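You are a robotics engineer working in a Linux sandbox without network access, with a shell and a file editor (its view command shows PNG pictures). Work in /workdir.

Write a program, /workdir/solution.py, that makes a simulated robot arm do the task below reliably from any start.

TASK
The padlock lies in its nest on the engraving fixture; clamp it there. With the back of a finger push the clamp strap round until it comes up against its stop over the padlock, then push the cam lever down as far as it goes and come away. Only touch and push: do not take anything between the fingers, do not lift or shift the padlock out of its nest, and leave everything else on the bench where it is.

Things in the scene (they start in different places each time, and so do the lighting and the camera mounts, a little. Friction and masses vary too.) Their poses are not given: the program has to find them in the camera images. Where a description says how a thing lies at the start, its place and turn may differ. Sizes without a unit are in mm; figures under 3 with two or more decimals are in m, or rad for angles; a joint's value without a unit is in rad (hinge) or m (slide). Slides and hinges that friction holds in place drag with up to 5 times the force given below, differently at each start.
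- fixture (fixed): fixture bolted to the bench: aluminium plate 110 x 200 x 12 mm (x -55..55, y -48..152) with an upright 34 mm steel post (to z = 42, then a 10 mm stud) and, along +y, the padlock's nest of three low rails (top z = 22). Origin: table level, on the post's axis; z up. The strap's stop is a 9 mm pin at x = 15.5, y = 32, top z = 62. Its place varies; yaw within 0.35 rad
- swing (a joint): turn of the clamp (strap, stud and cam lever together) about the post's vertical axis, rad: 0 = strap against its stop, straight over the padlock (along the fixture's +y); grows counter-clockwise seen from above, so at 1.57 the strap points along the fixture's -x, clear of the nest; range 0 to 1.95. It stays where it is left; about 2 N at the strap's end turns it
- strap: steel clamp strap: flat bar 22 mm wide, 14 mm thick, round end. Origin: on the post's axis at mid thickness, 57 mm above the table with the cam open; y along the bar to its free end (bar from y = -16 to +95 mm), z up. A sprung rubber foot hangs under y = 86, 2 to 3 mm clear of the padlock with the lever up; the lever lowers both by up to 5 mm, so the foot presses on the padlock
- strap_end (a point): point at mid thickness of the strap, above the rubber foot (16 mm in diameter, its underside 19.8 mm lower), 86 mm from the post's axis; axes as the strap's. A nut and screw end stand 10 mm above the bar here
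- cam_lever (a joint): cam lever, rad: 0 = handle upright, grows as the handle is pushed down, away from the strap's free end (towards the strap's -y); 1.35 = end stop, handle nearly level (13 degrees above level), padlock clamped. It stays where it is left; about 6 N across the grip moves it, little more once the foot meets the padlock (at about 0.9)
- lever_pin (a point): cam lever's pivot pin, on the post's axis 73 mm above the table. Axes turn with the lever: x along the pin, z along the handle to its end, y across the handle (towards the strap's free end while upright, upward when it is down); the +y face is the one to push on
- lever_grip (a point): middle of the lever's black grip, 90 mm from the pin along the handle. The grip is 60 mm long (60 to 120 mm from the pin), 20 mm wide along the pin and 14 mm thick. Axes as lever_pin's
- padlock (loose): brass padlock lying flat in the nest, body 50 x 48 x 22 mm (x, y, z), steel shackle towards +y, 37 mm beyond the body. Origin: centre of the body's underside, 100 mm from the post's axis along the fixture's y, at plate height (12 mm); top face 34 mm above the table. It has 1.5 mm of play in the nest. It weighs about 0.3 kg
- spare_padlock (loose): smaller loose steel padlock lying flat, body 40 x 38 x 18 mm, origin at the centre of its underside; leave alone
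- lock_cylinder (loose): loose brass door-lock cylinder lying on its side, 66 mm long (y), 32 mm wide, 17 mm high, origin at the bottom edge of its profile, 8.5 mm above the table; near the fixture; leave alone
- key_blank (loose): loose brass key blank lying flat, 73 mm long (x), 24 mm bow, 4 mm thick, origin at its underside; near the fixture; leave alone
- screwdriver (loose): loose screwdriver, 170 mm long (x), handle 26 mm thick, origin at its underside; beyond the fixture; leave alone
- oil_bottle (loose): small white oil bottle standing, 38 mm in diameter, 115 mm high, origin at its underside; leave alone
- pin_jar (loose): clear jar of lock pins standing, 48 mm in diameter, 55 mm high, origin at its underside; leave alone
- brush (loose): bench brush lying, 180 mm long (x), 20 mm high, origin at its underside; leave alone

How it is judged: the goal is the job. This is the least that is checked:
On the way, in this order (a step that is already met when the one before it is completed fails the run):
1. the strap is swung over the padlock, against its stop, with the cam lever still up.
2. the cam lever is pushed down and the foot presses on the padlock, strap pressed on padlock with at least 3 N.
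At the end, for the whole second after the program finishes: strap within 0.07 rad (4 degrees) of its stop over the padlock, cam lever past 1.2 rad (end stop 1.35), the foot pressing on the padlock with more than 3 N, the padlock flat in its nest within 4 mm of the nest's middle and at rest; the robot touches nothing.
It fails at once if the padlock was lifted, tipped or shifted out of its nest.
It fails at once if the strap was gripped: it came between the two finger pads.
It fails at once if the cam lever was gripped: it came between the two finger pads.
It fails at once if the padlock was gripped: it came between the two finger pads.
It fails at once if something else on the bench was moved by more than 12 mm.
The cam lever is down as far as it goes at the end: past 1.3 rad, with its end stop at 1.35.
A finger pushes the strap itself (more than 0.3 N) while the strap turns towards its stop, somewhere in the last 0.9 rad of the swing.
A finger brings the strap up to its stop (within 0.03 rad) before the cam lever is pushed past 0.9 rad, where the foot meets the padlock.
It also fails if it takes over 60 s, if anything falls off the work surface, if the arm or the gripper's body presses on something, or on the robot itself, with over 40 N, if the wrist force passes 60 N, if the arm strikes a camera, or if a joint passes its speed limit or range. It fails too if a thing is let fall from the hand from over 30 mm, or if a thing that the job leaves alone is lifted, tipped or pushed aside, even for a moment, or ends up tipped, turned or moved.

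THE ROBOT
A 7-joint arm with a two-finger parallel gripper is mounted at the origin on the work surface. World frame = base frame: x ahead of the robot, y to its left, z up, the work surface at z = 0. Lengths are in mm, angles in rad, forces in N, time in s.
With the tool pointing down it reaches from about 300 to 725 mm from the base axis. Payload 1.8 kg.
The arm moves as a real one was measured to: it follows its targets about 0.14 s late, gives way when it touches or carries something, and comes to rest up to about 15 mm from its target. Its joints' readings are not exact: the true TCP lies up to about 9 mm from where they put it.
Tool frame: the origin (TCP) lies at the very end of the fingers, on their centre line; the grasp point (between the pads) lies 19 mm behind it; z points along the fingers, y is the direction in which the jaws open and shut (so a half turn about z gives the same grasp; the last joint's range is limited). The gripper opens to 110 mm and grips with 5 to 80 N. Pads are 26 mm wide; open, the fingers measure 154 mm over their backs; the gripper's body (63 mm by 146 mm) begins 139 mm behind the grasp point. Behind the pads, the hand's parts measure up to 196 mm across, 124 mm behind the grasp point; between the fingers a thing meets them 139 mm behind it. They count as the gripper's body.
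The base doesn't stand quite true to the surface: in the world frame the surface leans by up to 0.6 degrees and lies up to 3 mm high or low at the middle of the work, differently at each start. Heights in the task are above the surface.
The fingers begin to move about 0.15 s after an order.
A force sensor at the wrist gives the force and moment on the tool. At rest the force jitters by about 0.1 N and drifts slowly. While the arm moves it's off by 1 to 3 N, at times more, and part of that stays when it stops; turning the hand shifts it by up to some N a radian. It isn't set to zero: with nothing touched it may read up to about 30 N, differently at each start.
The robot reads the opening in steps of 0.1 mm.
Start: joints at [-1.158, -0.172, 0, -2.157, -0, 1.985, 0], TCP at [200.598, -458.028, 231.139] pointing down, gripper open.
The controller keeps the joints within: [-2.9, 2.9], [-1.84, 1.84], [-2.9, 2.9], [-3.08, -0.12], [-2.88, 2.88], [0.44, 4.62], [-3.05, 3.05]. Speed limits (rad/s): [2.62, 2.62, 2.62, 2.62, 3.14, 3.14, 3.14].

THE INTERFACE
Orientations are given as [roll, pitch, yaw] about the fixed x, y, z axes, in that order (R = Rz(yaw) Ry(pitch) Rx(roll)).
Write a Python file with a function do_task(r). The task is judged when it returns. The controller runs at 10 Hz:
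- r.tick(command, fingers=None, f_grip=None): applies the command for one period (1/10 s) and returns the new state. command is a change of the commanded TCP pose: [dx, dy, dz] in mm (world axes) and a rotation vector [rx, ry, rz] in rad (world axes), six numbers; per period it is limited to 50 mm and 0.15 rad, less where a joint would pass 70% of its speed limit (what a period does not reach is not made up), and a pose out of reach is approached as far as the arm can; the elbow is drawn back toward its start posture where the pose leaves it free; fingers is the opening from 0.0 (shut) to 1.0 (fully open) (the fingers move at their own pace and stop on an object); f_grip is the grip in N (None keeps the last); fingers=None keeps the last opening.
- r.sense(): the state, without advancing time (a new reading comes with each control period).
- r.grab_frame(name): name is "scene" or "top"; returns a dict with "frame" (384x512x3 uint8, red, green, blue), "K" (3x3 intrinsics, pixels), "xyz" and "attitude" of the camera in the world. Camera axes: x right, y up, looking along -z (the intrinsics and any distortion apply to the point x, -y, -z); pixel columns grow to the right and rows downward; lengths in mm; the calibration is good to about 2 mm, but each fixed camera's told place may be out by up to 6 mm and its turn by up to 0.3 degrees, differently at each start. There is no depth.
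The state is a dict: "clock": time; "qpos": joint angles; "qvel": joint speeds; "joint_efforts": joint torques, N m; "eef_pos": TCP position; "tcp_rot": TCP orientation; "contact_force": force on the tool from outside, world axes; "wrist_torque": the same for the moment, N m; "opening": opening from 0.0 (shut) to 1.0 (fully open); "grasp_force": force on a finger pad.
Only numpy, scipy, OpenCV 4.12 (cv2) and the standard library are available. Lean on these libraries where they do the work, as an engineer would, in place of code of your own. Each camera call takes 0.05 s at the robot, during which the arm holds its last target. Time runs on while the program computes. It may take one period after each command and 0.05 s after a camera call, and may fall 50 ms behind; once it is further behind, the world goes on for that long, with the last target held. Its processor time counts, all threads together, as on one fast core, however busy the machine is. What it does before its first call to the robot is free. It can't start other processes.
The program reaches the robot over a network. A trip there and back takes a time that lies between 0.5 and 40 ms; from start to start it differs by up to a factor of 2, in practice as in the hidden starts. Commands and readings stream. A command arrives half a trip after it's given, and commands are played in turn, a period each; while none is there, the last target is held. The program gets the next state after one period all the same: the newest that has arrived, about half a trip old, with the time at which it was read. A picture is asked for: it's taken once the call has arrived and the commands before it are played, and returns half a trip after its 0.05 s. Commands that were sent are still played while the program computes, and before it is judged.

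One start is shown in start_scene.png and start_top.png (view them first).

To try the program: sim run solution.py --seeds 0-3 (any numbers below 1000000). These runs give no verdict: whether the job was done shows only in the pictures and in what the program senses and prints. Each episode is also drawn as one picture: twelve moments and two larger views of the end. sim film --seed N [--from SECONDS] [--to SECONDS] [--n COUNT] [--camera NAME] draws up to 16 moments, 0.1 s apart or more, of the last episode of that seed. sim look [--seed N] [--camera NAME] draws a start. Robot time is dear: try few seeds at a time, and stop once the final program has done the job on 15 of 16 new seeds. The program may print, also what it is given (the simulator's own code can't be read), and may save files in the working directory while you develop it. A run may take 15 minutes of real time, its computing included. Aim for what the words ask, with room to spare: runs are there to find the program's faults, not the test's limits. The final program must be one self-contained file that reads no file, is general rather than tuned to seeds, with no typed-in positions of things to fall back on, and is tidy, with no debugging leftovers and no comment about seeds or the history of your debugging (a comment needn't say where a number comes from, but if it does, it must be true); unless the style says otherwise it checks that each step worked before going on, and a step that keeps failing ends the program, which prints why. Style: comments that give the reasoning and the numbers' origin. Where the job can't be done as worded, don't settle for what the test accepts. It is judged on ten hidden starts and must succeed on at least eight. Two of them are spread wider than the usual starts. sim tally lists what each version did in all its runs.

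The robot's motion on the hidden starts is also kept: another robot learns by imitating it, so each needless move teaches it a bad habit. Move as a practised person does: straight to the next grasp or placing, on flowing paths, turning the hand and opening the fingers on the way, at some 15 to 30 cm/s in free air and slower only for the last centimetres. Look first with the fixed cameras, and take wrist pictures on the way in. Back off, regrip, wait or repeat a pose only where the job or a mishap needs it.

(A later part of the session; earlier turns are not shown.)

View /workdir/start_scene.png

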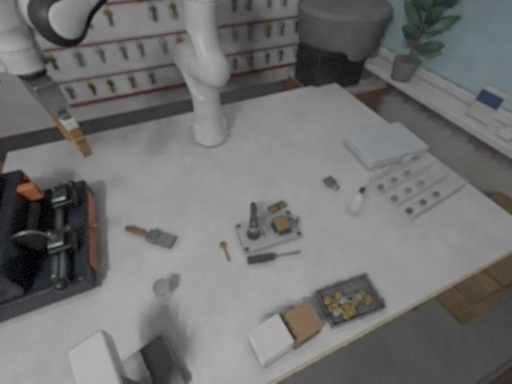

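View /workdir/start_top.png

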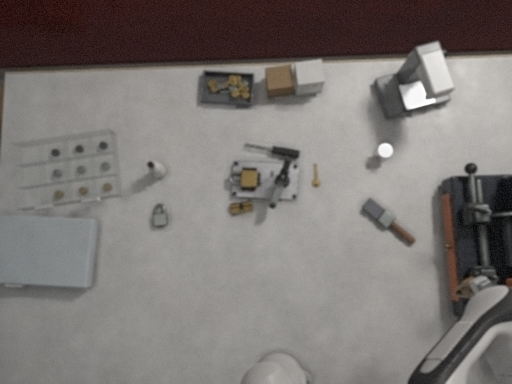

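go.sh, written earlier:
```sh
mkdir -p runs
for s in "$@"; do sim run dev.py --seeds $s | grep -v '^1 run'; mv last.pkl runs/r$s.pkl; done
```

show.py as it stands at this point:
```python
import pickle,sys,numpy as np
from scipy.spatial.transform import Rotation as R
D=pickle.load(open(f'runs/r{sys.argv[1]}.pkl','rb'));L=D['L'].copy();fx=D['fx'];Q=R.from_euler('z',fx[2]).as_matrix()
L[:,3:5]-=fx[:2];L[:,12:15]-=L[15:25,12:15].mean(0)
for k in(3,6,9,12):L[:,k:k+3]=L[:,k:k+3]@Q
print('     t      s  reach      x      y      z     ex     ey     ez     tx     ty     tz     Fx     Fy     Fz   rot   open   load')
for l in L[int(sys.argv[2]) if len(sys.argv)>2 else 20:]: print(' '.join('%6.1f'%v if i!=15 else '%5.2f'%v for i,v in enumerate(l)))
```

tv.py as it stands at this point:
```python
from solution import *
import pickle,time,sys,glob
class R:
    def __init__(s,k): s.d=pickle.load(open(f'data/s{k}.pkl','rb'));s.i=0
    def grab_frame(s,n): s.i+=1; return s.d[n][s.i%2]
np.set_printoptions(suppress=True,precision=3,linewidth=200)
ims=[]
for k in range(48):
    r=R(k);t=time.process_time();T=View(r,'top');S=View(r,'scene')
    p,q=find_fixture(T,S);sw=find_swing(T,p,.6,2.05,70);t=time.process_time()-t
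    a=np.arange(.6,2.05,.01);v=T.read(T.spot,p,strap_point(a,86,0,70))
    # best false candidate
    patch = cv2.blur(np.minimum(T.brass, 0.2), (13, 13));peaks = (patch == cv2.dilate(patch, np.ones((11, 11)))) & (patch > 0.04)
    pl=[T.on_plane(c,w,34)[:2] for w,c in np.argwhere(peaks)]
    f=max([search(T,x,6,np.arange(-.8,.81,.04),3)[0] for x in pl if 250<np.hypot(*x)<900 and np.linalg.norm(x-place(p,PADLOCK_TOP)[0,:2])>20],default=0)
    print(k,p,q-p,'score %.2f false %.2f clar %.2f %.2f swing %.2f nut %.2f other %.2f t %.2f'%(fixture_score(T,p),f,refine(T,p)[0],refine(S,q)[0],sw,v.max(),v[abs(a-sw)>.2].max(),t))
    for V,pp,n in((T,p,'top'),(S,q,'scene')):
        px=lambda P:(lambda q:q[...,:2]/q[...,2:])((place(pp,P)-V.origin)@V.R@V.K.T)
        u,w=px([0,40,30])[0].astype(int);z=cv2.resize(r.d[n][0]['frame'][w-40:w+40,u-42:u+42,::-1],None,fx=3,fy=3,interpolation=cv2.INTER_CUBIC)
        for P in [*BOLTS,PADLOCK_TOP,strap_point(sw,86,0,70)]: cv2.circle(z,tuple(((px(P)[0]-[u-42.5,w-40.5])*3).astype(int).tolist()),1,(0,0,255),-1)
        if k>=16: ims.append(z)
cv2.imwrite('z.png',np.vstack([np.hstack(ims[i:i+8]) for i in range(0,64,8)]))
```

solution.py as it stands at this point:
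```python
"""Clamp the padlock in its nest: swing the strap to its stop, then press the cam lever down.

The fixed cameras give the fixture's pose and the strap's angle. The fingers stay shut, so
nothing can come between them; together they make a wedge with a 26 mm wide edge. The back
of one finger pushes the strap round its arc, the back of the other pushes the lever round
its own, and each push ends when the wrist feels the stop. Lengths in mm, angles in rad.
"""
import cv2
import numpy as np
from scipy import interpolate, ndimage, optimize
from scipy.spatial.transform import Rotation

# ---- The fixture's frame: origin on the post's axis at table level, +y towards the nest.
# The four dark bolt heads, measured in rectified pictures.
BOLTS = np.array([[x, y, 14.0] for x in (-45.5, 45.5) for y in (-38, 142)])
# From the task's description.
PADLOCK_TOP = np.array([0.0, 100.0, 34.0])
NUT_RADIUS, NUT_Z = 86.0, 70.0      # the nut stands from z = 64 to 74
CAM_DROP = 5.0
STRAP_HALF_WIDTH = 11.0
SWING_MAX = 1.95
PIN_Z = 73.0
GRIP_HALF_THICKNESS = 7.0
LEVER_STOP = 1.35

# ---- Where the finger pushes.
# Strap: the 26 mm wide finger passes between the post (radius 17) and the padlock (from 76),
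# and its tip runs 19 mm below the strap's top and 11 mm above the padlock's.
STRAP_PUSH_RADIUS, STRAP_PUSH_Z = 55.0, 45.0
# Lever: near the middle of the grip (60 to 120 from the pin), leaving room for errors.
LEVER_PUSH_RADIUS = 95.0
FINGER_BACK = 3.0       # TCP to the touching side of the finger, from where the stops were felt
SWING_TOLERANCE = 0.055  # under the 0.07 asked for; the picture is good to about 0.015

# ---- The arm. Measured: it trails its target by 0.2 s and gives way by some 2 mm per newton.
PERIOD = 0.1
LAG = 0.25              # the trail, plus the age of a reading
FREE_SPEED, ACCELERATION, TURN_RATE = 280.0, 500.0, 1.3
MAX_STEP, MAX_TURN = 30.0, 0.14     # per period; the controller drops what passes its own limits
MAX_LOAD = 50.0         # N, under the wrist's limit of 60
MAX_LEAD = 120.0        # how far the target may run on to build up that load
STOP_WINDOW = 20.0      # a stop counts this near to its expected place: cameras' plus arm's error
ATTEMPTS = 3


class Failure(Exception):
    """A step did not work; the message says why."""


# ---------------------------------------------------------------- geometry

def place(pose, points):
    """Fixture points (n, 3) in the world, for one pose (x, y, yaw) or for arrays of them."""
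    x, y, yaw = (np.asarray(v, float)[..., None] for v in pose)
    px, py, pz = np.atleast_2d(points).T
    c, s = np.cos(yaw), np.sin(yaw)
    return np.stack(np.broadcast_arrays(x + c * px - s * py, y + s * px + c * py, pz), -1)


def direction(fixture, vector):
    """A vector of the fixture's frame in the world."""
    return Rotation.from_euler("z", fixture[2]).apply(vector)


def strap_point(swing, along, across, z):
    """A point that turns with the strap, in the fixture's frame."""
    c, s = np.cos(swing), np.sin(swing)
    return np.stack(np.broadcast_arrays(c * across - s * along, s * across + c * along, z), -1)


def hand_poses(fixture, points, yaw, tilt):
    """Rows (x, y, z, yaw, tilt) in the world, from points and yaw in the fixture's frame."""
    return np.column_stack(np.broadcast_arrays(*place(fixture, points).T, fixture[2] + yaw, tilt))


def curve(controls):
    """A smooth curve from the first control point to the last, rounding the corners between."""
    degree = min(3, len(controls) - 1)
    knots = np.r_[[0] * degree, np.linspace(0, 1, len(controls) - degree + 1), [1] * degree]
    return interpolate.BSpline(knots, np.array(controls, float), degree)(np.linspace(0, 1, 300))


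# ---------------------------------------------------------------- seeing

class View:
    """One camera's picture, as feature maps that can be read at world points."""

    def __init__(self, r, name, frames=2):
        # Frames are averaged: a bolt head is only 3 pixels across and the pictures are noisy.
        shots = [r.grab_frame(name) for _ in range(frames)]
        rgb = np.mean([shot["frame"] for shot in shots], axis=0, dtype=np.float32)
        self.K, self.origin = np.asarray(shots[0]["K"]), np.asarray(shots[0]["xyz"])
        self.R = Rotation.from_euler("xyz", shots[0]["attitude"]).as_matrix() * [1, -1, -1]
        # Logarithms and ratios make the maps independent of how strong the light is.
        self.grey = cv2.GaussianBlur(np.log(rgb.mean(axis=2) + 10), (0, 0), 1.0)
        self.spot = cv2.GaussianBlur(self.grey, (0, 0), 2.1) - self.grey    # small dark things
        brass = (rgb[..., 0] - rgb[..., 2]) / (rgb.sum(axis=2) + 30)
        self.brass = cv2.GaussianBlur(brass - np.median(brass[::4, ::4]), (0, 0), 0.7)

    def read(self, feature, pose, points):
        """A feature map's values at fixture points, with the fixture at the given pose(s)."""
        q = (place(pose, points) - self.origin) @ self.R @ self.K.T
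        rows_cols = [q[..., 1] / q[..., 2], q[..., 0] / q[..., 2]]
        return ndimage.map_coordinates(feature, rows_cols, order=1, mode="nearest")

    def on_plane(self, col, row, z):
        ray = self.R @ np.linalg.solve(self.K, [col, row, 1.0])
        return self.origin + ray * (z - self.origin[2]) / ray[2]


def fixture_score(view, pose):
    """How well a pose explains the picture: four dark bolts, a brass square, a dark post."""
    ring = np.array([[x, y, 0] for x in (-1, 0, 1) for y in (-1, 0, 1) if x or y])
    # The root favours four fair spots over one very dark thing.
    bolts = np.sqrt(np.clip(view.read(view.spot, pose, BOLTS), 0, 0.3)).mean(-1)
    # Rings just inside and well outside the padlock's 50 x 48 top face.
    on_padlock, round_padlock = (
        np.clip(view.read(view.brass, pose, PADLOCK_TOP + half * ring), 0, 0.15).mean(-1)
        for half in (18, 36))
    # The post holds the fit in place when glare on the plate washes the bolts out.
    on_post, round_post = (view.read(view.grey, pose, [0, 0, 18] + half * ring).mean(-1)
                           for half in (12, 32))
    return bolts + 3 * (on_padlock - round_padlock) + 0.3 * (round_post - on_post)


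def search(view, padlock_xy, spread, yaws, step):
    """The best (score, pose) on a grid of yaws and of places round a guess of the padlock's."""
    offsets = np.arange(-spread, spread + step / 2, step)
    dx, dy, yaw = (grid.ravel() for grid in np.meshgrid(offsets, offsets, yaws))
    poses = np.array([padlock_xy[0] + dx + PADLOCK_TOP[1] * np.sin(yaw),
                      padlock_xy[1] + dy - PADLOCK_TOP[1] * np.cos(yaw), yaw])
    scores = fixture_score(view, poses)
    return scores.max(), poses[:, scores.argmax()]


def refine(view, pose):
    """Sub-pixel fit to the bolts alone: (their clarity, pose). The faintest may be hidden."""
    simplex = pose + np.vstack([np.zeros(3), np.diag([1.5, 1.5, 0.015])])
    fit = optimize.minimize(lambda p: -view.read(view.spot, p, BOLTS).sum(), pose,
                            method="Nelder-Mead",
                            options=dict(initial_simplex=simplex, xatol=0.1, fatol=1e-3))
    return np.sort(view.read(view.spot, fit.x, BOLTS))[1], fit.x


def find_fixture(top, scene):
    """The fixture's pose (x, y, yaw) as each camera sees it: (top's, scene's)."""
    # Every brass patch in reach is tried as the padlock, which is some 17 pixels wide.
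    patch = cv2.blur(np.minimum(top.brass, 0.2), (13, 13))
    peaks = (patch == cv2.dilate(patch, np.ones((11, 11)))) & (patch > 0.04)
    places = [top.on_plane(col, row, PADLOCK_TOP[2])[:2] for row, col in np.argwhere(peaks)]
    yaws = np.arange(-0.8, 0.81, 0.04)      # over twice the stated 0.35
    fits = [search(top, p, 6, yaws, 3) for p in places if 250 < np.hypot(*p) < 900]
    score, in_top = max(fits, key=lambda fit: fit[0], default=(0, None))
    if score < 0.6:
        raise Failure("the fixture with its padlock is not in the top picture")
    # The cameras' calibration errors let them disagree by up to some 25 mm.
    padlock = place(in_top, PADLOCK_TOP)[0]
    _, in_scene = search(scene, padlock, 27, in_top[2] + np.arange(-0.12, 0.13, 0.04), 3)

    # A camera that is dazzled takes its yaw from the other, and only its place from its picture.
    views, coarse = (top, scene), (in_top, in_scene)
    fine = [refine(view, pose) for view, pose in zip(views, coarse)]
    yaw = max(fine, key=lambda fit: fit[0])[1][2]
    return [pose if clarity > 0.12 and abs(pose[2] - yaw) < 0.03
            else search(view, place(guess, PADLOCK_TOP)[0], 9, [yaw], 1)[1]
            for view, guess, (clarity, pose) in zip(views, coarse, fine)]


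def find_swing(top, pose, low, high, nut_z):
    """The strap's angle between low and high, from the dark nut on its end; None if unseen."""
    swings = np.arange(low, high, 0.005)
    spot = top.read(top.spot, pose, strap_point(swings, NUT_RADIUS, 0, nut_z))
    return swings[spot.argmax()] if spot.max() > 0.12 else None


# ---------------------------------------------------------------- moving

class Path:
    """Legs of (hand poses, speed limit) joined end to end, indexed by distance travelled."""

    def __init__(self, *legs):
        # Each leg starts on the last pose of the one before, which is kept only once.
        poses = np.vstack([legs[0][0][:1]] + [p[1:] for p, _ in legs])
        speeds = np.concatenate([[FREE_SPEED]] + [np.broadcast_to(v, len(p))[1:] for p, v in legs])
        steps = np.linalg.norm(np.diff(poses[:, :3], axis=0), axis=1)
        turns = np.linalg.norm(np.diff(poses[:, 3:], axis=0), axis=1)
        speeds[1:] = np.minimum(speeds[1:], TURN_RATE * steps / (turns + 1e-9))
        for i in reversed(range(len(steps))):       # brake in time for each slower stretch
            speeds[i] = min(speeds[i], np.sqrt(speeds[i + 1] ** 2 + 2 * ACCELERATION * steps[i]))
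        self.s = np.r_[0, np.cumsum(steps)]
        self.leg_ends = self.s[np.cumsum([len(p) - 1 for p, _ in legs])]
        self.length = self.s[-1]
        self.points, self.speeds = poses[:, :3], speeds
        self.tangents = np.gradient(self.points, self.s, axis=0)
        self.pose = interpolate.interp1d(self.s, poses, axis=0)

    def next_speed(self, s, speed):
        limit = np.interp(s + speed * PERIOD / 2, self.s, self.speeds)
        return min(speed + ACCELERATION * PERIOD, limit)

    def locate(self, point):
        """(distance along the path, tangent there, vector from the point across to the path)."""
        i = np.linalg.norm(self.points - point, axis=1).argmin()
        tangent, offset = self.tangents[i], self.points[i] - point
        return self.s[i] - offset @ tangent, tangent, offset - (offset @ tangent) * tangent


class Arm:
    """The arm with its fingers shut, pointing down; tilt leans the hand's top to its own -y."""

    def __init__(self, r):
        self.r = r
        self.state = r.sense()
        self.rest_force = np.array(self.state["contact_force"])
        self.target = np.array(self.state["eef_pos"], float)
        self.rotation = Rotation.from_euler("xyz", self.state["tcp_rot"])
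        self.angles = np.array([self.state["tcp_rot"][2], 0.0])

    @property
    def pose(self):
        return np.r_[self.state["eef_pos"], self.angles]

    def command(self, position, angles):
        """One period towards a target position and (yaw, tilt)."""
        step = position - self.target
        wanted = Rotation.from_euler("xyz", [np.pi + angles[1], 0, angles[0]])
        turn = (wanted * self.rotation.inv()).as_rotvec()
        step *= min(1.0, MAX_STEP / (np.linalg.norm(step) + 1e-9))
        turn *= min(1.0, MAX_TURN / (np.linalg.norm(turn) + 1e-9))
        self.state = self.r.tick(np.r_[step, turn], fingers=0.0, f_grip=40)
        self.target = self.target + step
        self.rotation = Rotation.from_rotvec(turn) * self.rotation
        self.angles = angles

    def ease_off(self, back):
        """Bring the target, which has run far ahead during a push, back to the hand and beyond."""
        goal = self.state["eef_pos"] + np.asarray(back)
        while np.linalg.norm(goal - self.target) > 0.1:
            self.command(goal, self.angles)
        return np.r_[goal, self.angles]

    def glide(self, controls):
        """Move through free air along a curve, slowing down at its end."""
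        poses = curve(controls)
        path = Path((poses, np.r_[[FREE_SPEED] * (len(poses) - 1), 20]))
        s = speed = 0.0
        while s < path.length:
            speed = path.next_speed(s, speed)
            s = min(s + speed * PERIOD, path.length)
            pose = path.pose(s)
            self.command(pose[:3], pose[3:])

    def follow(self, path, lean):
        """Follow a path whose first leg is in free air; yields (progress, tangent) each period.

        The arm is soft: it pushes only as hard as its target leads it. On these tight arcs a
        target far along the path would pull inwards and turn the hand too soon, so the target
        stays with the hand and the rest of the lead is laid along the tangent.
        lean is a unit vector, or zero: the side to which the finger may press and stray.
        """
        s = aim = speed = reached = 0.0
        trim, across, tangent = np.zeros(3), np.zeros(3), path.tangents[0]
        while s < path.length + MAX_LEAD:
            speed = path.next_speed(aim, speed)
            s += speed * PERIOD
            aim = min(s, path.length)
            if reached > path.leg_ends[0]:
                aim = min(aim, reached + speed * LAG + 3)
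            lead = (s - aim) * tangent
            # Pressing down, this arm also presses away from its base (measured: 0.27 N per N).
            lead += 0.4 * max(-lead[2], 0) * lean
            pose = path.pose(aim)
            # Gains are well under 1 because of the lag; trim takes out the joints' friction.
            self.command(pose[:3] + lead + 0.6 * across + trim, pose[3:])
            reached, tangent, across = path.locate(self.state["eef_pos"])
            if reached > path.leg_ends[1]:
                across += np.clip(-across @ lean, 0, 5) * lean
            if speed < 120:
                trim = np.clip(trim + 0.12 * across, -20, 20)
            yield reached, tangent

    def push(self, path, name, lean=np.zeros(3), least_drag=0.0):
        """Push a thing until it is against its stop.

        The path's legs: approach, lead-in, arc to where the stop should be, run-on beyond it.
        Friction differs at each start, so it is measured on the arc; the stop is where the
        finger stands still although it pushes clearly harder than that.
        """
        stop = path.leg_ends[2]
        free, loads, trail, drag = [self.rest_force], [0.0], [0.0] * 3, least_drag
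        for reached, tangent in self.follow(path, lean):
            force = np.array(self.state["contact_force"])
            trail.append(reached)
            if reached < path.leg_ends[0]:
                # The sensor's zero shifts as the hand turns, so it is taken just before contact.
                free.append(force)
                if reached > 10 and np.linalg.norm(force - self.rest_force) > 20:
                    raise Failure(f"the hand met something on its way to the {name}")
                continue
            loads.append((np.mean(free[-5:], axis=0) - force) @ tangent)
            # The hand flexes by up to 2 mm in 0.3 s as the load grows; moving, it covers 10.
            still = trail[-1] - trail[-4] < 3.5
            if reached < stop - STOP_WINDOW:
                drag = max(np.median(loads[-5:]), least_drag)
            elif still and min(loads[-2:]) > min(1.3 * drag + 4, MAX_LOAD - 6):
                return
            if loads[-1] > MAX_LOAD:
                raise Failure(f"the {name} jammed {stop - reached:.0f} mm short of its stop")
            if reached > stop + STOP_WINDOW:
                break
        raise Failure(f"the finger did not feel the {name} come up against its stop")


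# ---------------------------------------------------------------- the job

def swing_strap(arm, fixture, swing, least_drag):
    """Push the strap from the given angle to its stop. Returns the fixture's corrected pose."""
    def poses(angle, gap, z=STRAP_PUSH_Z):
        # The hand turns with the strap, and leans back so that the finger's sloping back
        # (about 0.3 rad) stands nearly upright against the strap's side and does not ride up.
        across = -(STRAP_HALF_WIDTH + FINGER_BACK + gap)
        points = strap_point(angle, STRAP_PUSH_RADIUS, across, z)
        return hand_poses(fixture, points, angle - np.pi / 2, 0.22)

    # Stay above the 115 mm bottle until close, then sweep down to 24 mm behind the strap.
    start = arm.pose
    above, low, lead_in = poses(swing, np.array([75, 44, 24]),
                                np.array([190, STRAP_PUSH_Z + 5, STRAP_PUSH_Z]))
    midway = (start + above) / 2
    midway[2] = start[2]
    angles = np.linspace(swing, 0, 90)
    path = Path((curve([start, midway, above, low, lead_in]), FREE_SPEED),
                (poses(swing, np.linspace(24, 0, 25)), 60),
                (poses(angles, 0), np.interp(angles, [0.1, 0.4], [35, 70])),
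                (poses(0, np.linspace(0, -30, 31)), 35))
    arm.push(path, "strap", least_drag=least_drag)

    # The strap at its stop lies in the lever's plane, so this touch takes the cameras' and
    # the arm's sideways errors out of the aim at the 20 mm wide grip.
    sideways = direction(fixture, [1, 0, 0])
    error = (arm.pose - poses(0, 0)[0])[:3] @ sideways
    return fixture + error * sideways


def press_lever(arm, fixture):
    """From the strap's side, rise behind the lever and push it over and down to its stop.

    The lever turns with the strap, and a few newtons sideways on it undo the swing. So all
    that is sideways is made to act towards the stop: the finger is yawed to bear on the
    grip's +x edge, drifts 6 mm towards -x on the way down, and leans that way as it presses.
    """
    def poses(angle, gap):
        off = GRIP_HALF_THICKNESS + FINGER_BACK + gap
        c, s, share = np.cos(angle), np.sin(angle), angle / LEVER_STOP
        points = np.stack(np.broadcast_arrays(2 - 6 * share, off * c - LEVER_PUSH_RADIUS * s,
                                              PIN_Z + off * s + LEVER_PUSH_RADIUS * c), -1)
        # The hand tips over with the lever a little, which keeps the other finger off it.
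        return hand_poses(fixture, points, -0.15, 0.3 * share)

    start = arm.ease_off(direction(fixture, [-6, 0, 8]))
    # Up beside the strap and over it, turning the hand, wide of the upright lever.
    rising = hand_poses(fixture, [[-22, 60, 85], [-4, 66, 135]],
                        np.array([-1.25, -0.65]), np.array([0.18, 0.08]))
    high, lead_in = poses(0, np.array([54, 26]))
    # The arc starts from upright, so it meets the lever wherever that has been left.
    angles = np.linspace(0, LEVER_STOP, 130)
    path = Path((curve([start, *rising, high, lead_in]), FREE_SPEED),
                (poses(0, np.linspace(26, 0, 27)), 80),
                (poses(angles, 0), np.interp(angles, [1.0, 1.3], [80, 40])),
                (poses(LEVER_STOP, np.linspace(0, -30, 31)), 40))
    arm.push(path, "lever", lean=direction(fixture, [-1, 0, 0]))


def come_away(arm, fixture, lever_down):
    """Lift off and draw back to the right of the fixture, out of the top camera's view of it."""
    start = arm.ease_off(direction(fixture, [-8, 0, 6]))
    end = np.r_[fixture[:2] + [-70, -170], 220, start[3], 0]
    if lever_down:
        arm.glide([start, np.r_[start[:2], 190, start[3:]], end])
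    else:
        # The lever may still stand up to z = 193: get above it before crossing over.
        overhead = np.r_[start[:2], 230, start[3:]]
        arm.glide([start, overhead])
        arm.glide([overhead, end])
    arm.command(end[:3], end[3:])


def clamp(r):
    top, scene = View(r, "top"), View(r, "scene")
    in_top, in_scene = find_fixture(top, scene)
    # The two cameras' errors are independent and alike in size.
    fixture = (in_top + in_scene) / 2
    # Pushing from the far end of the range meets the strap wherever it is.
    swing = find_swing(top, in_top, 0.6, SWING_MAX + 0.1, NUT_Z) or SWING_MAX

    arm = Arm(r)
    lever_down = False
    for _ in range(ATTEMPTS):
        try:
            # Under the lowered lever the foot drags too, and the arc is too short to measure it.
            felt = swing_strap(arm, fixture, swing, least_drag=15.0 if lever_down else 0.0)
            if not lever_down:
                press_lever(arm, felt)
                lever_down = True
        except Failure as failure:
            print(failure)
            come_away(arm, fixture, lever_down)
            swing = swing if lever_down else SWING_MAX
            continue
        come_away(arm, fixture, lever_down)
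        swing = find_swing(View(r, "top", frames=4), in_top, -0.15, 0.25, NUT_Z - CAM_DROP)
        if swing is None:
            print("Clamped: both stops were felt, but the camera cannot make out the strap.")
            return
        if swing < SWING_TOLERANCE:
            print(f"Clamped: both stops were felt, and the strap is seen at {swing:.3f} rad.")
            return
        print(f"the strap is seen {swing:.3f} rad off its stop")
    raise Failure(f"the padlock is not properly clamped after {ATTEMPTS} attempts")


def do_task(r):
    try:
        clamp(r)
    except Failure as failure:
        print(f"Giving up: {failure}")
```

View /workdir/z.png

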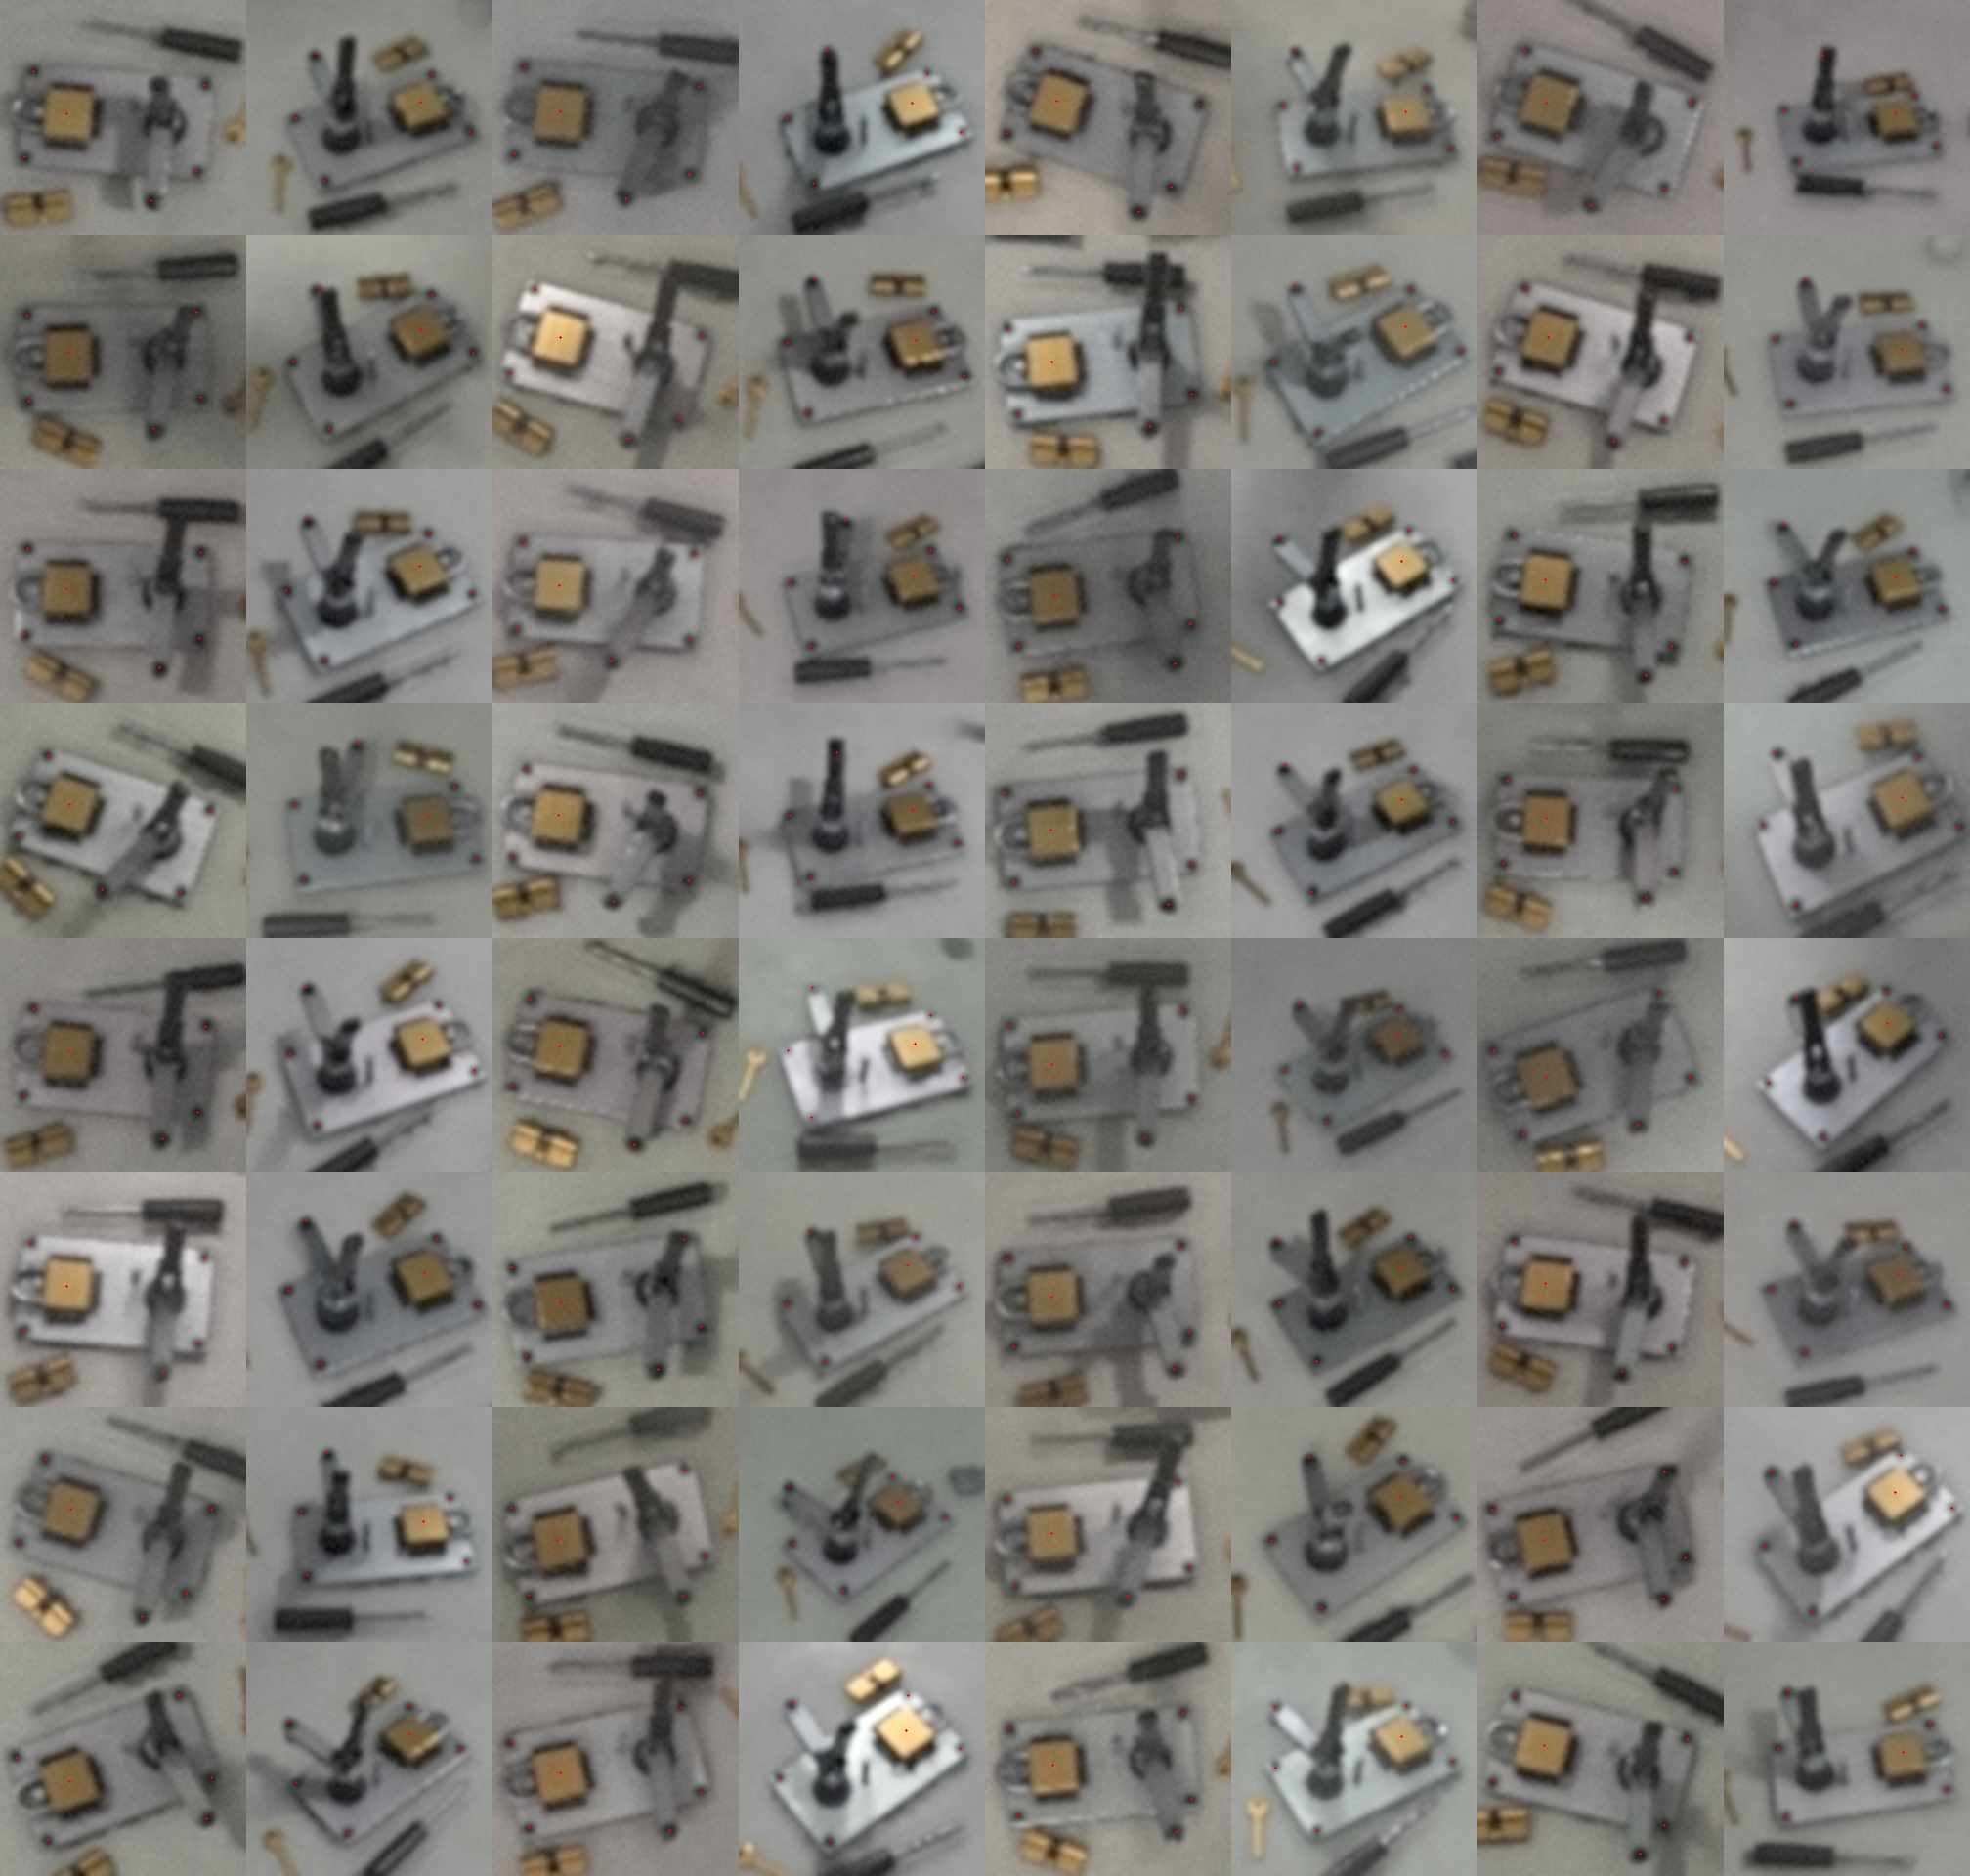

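```bash
cd /workdir; python3 - <<'E'
s=open('solution.py').read()
s=s.replace('''        return ndimage.map_coordinates(feature, rows_cols, order=1, mode="nearest")''','''        # A quadratic spline, because linear interpolation pins every peak to a pixel's centre.
        return ndimage.map_coordinates(feature, rows_cols, order=2, prefilter=False, mode="nearest")''')
a=s.index('    score, in_top = max(');b=s.index('    # A camera that is dazzled')
s=s[:a]+'''    # The scene camera has a say among the best three. Their calibration errors let the two
    # cameras disagree by up to some 25 mm.
    pairs = []
    for top_score, in_top in sorted(fits, key=lambda fit: -fit[0])[:3]:
        near_yaws = in_top[2] + np.arange(-0.08, 0.09, 0.04)
        scene_score, in_scene = search(scene, place(in_top, PADLOCK_TOP)[0], 27, near_yaws, 3)
        pairs.append((top_score + scene_score, in_top, in_scene))
    score, *coarse = max(pairs, key=lambda pair: pair[0], default=(0,))
    if score < 1.2:
        raise Failure("the fixture with its padlock is not in the pictures")

'''+s[b:]
s=s.replace("views, coarse = (top, scene), (in_top, in_scene)","views = top, scene").replace("clarity > 0.12","clarity > 0.11").replace("spot.max() > 0.12","spot.max() > 0.1")
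open('solution.py','w').write(s)
open('sdbg.py','w').write(s.replace("    if score < 1.2","    print(np.round(sorted(p[0] for p in pairs),2),end=' ')\n    if score < 1.2"))
E
sed -i 's/^from solution/from sdbg/' tv.py; python3 tv.py | cut -c1-170
cat > wrap.py <<'E'

import pickle
_D={'L':[],'F':[]}
class _P:
    def __init__(s,r): s.r=r
    def sense(s): return s.r.sense()
    def grab_frame(s,n):
        f=s.r.grab_frame(n);_D['F'].append((n,f));return f
    def tick(s,c,**k):
        st=s.r.tick(c,**k);_D['L'].append(np.r_[st['clock'],st['eef_pos'],st['contact_force'],c,st['qvel'],st['qpos']]);return st
_do,_ff,_pl,_push=do_task,find_fixture,press_lever,Arm.push
def find_fixture(a,b):
    _D['tp'],_D['sp']=o=_ff(a,b);return o
def press_lever(arm,f):
    _D['fx']=f;_pl(arm,f)
def push(self,path,name,**k):
    _push(self,path,name,**k);_D[name]=(len(_D['L']),path.locate(self.state['eef_pos'])[0]-path.leg_ends[2])
Arm.push=push
def do_task(r):
    try: _do(_P(r)); _D['end']=[r.grab_frame('scene') for _ in range(3)]
    finally: pickle.dump(_D,open('last.pkl','wb'))
E
cat > show.py <<'E'
import pickle,sys,numpy as np
from scipy.spatial.transform import Rotation as R
D=pickle.load(open(f'runs/r{sys.argv[1]}.pkl','rb'));L=np.array(D['L']);fx=D.get('fx',D['tp']);Q=R.from_euler('z',fx[2]).as_matrix()
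L[:,1:3]-=fx[:2];L[:,4:7]-=L[15:25,4:7].mean(0)
for k in(1,4,7):L[:,k:k+3]=L[:,k:k+3]@Q
print('     t      x      y      z     Fx     Fy     Fz     dx     dy     dz  speed  qv j')
v=np.r_[0,np.linalg.norm(np.diff(L[:,1:4],axis=0),axis=1)*10]
for l,u in list(zip(L,v))[int(sys.argv[2]):]:
    q=abs(l[13:20])/[2.62,2.62,2.62,2.62,3.14,3.14,3.14]
    print(' '.join('%6.1f'%x for x in l[:10]),'%5.0f %.2f %d'%(u,q.max(),q.argmax()+1))
E
cat solution.py wrap.py > dev.py; bash go.sh 12 31 22 19
```

```text
[0.83 0.85 1.69] 0 [564.449  53.941  -0.343] [-10.91    0.525   0.   ] score 1.00 false 0.58 clar 0.26 0.01 swing 1.71 nut 0.43 other 0.02 t 0.13
[0.91 1.05 1.92] 1 [650.311  90.771   0.31 ] [  9.762 -12.045   0.   ] score 0.98 false 0.63 clar 0.26 0.10 swing 1.35 nut 0.32 other 0.04 t 0.14
[0.85 0.89 2.  ] 2 [525.001 -31.596  -0.29 ] [-5.865  3.96   0.008] score 1.03 false 0.54 clar 0.29 0.25 swing 1.54 nut 0.42 other 0.05 t 0.15
[0.84 1.   1.9 ] 3 [529.944  10.596   0.061] [1.455 2.391 0.004] score 1.04 false 0.71 clar 0.26 0.18 swing 1.19 nut 0.36 other 0.14 t 0.13
[0.85 0.96 1.86] 4 [570.792 -74.189  -0.296] [-7.973 -1.01  -0.001] score 1.04 false 0.61 clar 0.25 0.12 swing 1.52 nut 0.38 other 0.06 t 0.13
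[0.79 0.85 1.94] 5 [552.686 126.242  -0.156] [-0.08  -4.537  0.   ] score 1.05 false 0.57 clar 0.28 0.08 swing 1.16 nut 0.38 other 0.01 t 0.14
[0.86 0.89 1.71] 6 [656.148  66.268  -0.087] [1.196 3.22  0.001] score 0.85 false 0.52 clar 0.21 0.19 swing 1.80 nut 0.26 other 0.01 t 0.13
[0.78 1.   1.92] 7 [618.39  129.111  -0.194] [-7.476  6.772 -0.003] score 1.07 false 0.59 clar 0.23 0.21 swing 1.34 nut 0.36 other 0.16 t 0.13
[0.83 0.9  1.78] 8 [532.258  83.293   0.199] [8.626 1.047 0.001] score 1.03 false 0.55 clar 0.26 0.18 swing 1.70 nut 0.37 other 0.06 t 0.27
[0.95 1.06 1.92] 9 [ 564.973 -111.102    0.192] [-9.283  1.475  0.008] score 0.99 false 0.64 clar 0.25 0.20 swing 1.60 nut 0.45 other 0.05 t 0.14
[0.86 0.93 1.66] 10 [597.395 -65.114  -0.248] [2.054 4.622 0.   ] score 0.94 false 0.58 clar 0.23 0.06 swing 1.48 nut 0.28 other 0.03 t 0.11
[0.91 0.98 1.99] 11 [639.618  46.771  -0.326] [ 4.75  -3.886 -0.003] score 0.98 false 0.72 clar 0.25 0.27 swing 1.21 nut 0.41 other 0.04 t 0.08
[0.87 0.99 1.95] 12 [581.312 135.908  -0.226] [ 3.269 -6.066 -0.004] score 1.06 false 0.57 clar 0.25 0.20 swing 1.35 nut 0.35 other 0.11 t 0.10
[0.79 0.83 1.79] 13 [520.143  94.145  -0.167] [-9.237 -4.952  0.003] score 0.91 false 0.56 clar 0.20 0.17 swing 1.18 nut 0.28 other 0.06 t 0.09
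[0.84 0.89 1.82] 14 [635.795 -71.983   0.257] [ 0.425 -1.981 -0.005] score 1.11 false 0.55 clar 0.24 0.19 swing 1.53 nut 0.31 other 0.10 t 0.09
[0.96 1.   1.87] 15 [489.101  89.937  -0.317] [ 3.573 -5.082  0.001] score 0.96 false 0.56 clar 0.21 0.22 swing 1.52 nut 0.28 other 0.06 t 0.08
[0.83 0.89 1.94] 16 [580.152  46.949  -0.105] [ 9.292  7.588 -0.003] score 1.02 false 0.66 clar 0.26 0.22 swing 1.52 nut 0.37 other 0.05 t 0.09
[0.77 0.81 1.84] 17 [555.036 -27.044  -0.094] [ 8.794 -5.981  0.008] score 0.90 false 0.59 clar 0.21 0.13 swing 1.27 nut 0.28 other 0.03 t 0.13
[0.81 0.83 1.83] 18 [543.756  91.284  -0.294] [ 2.296 -1.124  0.002] score 1.02 false 0.56 clar 0.28 0.17 swing 1.79 nut 0.37 other 0.03 t 0.08
[0.9  1.09 1.73] 19 [470.627 160.376  -0.304] [-13.231  -2.258   0.007] score 0.93 false 0.69 clar 0.23 0.18 swing 1.34 nut 0.23 other 0.04 t 0.08
[0.84 1.02 1.94] 20 [ 608.316 -108.77     0.023] [-1.114  2.118 -0.015] score 0.96 false 0.56 clar 0.22 0.24 swing 1.36 nut 0.26 other 0.01 t 0.09
[0.81 0.88 1.83] 21 [651.604  44.27   -0.289] [-9.069 -3.688 -0.002] score 0.88 false 0.60 clar 0.17 0.22 swing 1.55 nut 0.20 other 0.10 t 0.08
[0.82 0.97 1.8 ] 22 [681.287 -28.056   0.105] [-2.507  4.736 -0.001] score 1.01 false 0.54 clar 0.21 0.19 swing 1.44 nut 0.30 other 0.14 t 0.09
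[0.79 0.9  1.84] 23 [583.345 101.689  -0.275] [-5.107  5.208  0.003] score 1.05 false 0.63 clar 0.22 0.19 swing 1.57 nut 0.25 other 0.14 t 0.10
[0.84 1.02 1.99] 24 [631.038  -8.711   0.005] [ 3.754 -6.511  0.006] score 1.00 false 0.71 clar 0.28 0.23 swing 1.52 nut 0.39 other 0.04 t 0.10
[0.81 0.91 1.76] 25 [517.709  -3.291  -0.089] [ 6.093 -4.194 -0.012] score 0.88 false 0.55 clar 0.20 0.22 swing 1.11 nut 0.24 other 0.09 t 0.11
[0.78 0.82 1.88] 26 [520.998 -99.413   0.145] [9.928 2.96  0.006] score 0.93 false 0.50 clar 0.22 0.14 swing 1.67 nut 0.31 other 0.02 t 0.11
[0.77 0.99 1.92] 27 [544.721  33.512  -0.124] [0.901 6.472 0.   ] score 1.02 false 0.51 clar 0.21 0.23 swing 1.75 nut 0.33 other 0.19 t 0.08
[0.99 1.15 1.76] 28 [612.663   1.814  -0.321] [-0.252  0.51  -0.009] score 0.97 false 0.70 clar 0.23 0.21 swing 1.15 nut 0.31 other 0.17 t 0.09
[0.88 0.96 1.89] 29 [553.776  35.368  -0.156] [ 7.3   -3.562 -0.011] score 1.02 false 0.59 clar 0.24 0.18 swing 1.21 nut 0.32 other 0.05 t 0.10
[0.92 1.08 1.96] 30 [504.689 -94.202   0.07 ] [10.09   4.408 -0.012] score 1.00 false 0.69 clar 0.23 0.24 swing 1.61 nut 0.44 other 0.04 t 0.09
[0.78 0.93 1.81] 31 [ 682.068 -143.865   -0.025] [-12.996  -0.854   0.009] score 0.96 false 0.56 clar 0.23 0.18 swing 1.58 nut 0.32 other 0.01 t 0.08
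[0.84 0.89 1.99] 32 [655.184 -32.367  -0.126] [-5.452 -8.63   0.003] score 1.01 false 0.53 clar 0.26 0.17 swing 1.61 nut 0.30 other 0.05 t 0.09
[0.9  0.98 1.6 ] 33 [611.152  62.497  -0.174] [ 1.187 -2.139  0.   ] score 0.97 false 0.64 clar 0.23 0.01 swing 1.52 nut 0.38 other 0.03 t 0.08
[0.87 0.92 1.58] 34 [498.895  74.274   0.107] [-0.663  4.032  0.003] score 0.91 false 0.54 clar 0.19 0.17 swing 1.44 nut 0.26 other 0.04 t 0.09
[0.84 1.03 1.83] 35 [579.457 -98.206   0.313] [ 0.11  -5.219 -0.003] score 0.84 false 0.66 clar 0.18 0.19 swing 1.17 nut 0.25 other 0.03 t 0.08
[0.84 1.05 1.97] 36 [652.554 -10.996  -0.062] [ 2.778  7.719 -0.01 ] score 0.99 false 0.54 clar 0.20 0.27 swing 1.59 nut 0.19 other 0.12 t 0.09
[0.75 0.87 1.74] 37 [530.234 -81.252   0.153] [-2.043  0.785 -0.015] score 1.02 false 0.58 clar 0.24 0.13 swing 1.34 nut 0.36 other 0.06 t 0.19
[0.85 0.89 1.89] 38 [513.2   -70.835   0.091] [ -7.531 -10.07   -0.001] score 0.96 false 0.61 clar 0.23 0.24 swing 1.74 nut 0.30 other 0.06 t 0.08
[0.84 0.9  1.73] 39 [633.174 108.026  -0.135] [ 4.311  4.147 -0.001] score 1.02 false 0.62 clar 0.22 0.18 swing 1.52 nut 0.25 other 0.07 t 0.09
[0.82 0.93 1.86] 40 [544.716 -10.56   -0.309] [ 3.775 11.51   0.003] score 0.93 false 0.70 clar 0.25 0.15 swing 1.60 nut 0.32 other 0.04 t 0.09
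[0.7  0.94 1.78] 41 [510.974 141.717   0.227] [ 3.718  2.24  -0.006] score 0.99 false 0.49 clar 0.19 0.15 swing 1.70 nut 0.21 other 0.10 t 0.08
[0.78 0.82 1.84] 42 [670.861 -39.854   0.14 ] [-1.477  1.608 -0.001] score 0.89 false 0.50 clar 0.15 0.25 swing 1.18 nut 0.14 other 0.06 t 0.09
[0.77 0.79 1.85] 43 [ 604.259 -180.1      0.233] [-3.063  1.42   0.   ] score 1.06 false 0.62 clar 0.27 0.08 swing 1.52 nut 0.37 other 0.05 t 0.08
[0.85 0.89 1.96] 44 [534.043 -28.51    0.334] [-0.154 -2.471  0.005] score 1.06 false 0.56 clar 0.26 0.21 swing 1.72 nut 0.36 other 0.14 t 0.11
[0.91 1.   1.85] 45 [631.352 -70.185   0.213] [-13.455   8.606   0.002] score 1.00 false 0.73 clar 0.23 0.11 swing 1.48 nut 0.28 other 0.06 t 0.09
[0.86 0.89 1.8 ] 46 [591.562  30.439   0.087] [2.211 1.276 0.003] score 1.02 false 0.60 clar 0.26 0.13 swing 1.76 nut 0.27 other 0.05 t 0.09
[0.87 1.07 1.88] 47 [534.331 -62.259  -0.276] [ -2.398 -10.249   0.003] score 1.02 false 0.73 clar 0.25 0.17 swing 1.78 nut 0.38 other 0.08 t 0.09
seed 12: ran (13.17 s, 0.07 s of it while the program computed)
  peaks (forces smoothed over 0.04 s; joint_speed as a share of its limit): {'wrist_N': 15.47, 'joint_speed': 0.56}
  printed:
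    Clamped: both stops were felt, and the strap is seen at 0.015 rad.
seed 12 drawn, picture: /workdir/pics/film_59_12.png
seed 31: ran (13.01 s)
  peaks (forces smoothed over 0.04 s; joint_speed as a share of its limit): {'wrist_N': 18.83, 'joint_speed': 0.54}
  printed:
    Clamped: both stops were felt, and the strap is seen at 0.020 rad.
seed 31 drawn, picture: /workdir/pics/film_60_31.png
seed 22: ran (13.32 s)
  peaks (forces smoothed over 0.04 s; joint_speed as a share of its limit): {'wrist_N': 15.17, 'joint_speed': 0.57}
  printed:
    Clamped: both stops were felt, and the strap is seen at 0.020 rad.
seed 22 drawn, picture: /workdir/pics/film_61_22.png
seed 19: ran (13.23 s, 0.06 s of it while the program computed)
  peaks (forces smoothed over 0.04 s; joint_speed as a share of its limit): {'wrist_N': 23.73, 'joint_speed': 0.68}
  printed:
    Clamped: both stops were felt, and the strap is seen at 0.000 rad.
seed 19 drawn, picture: /workdir/pics/film_62_19.png
```

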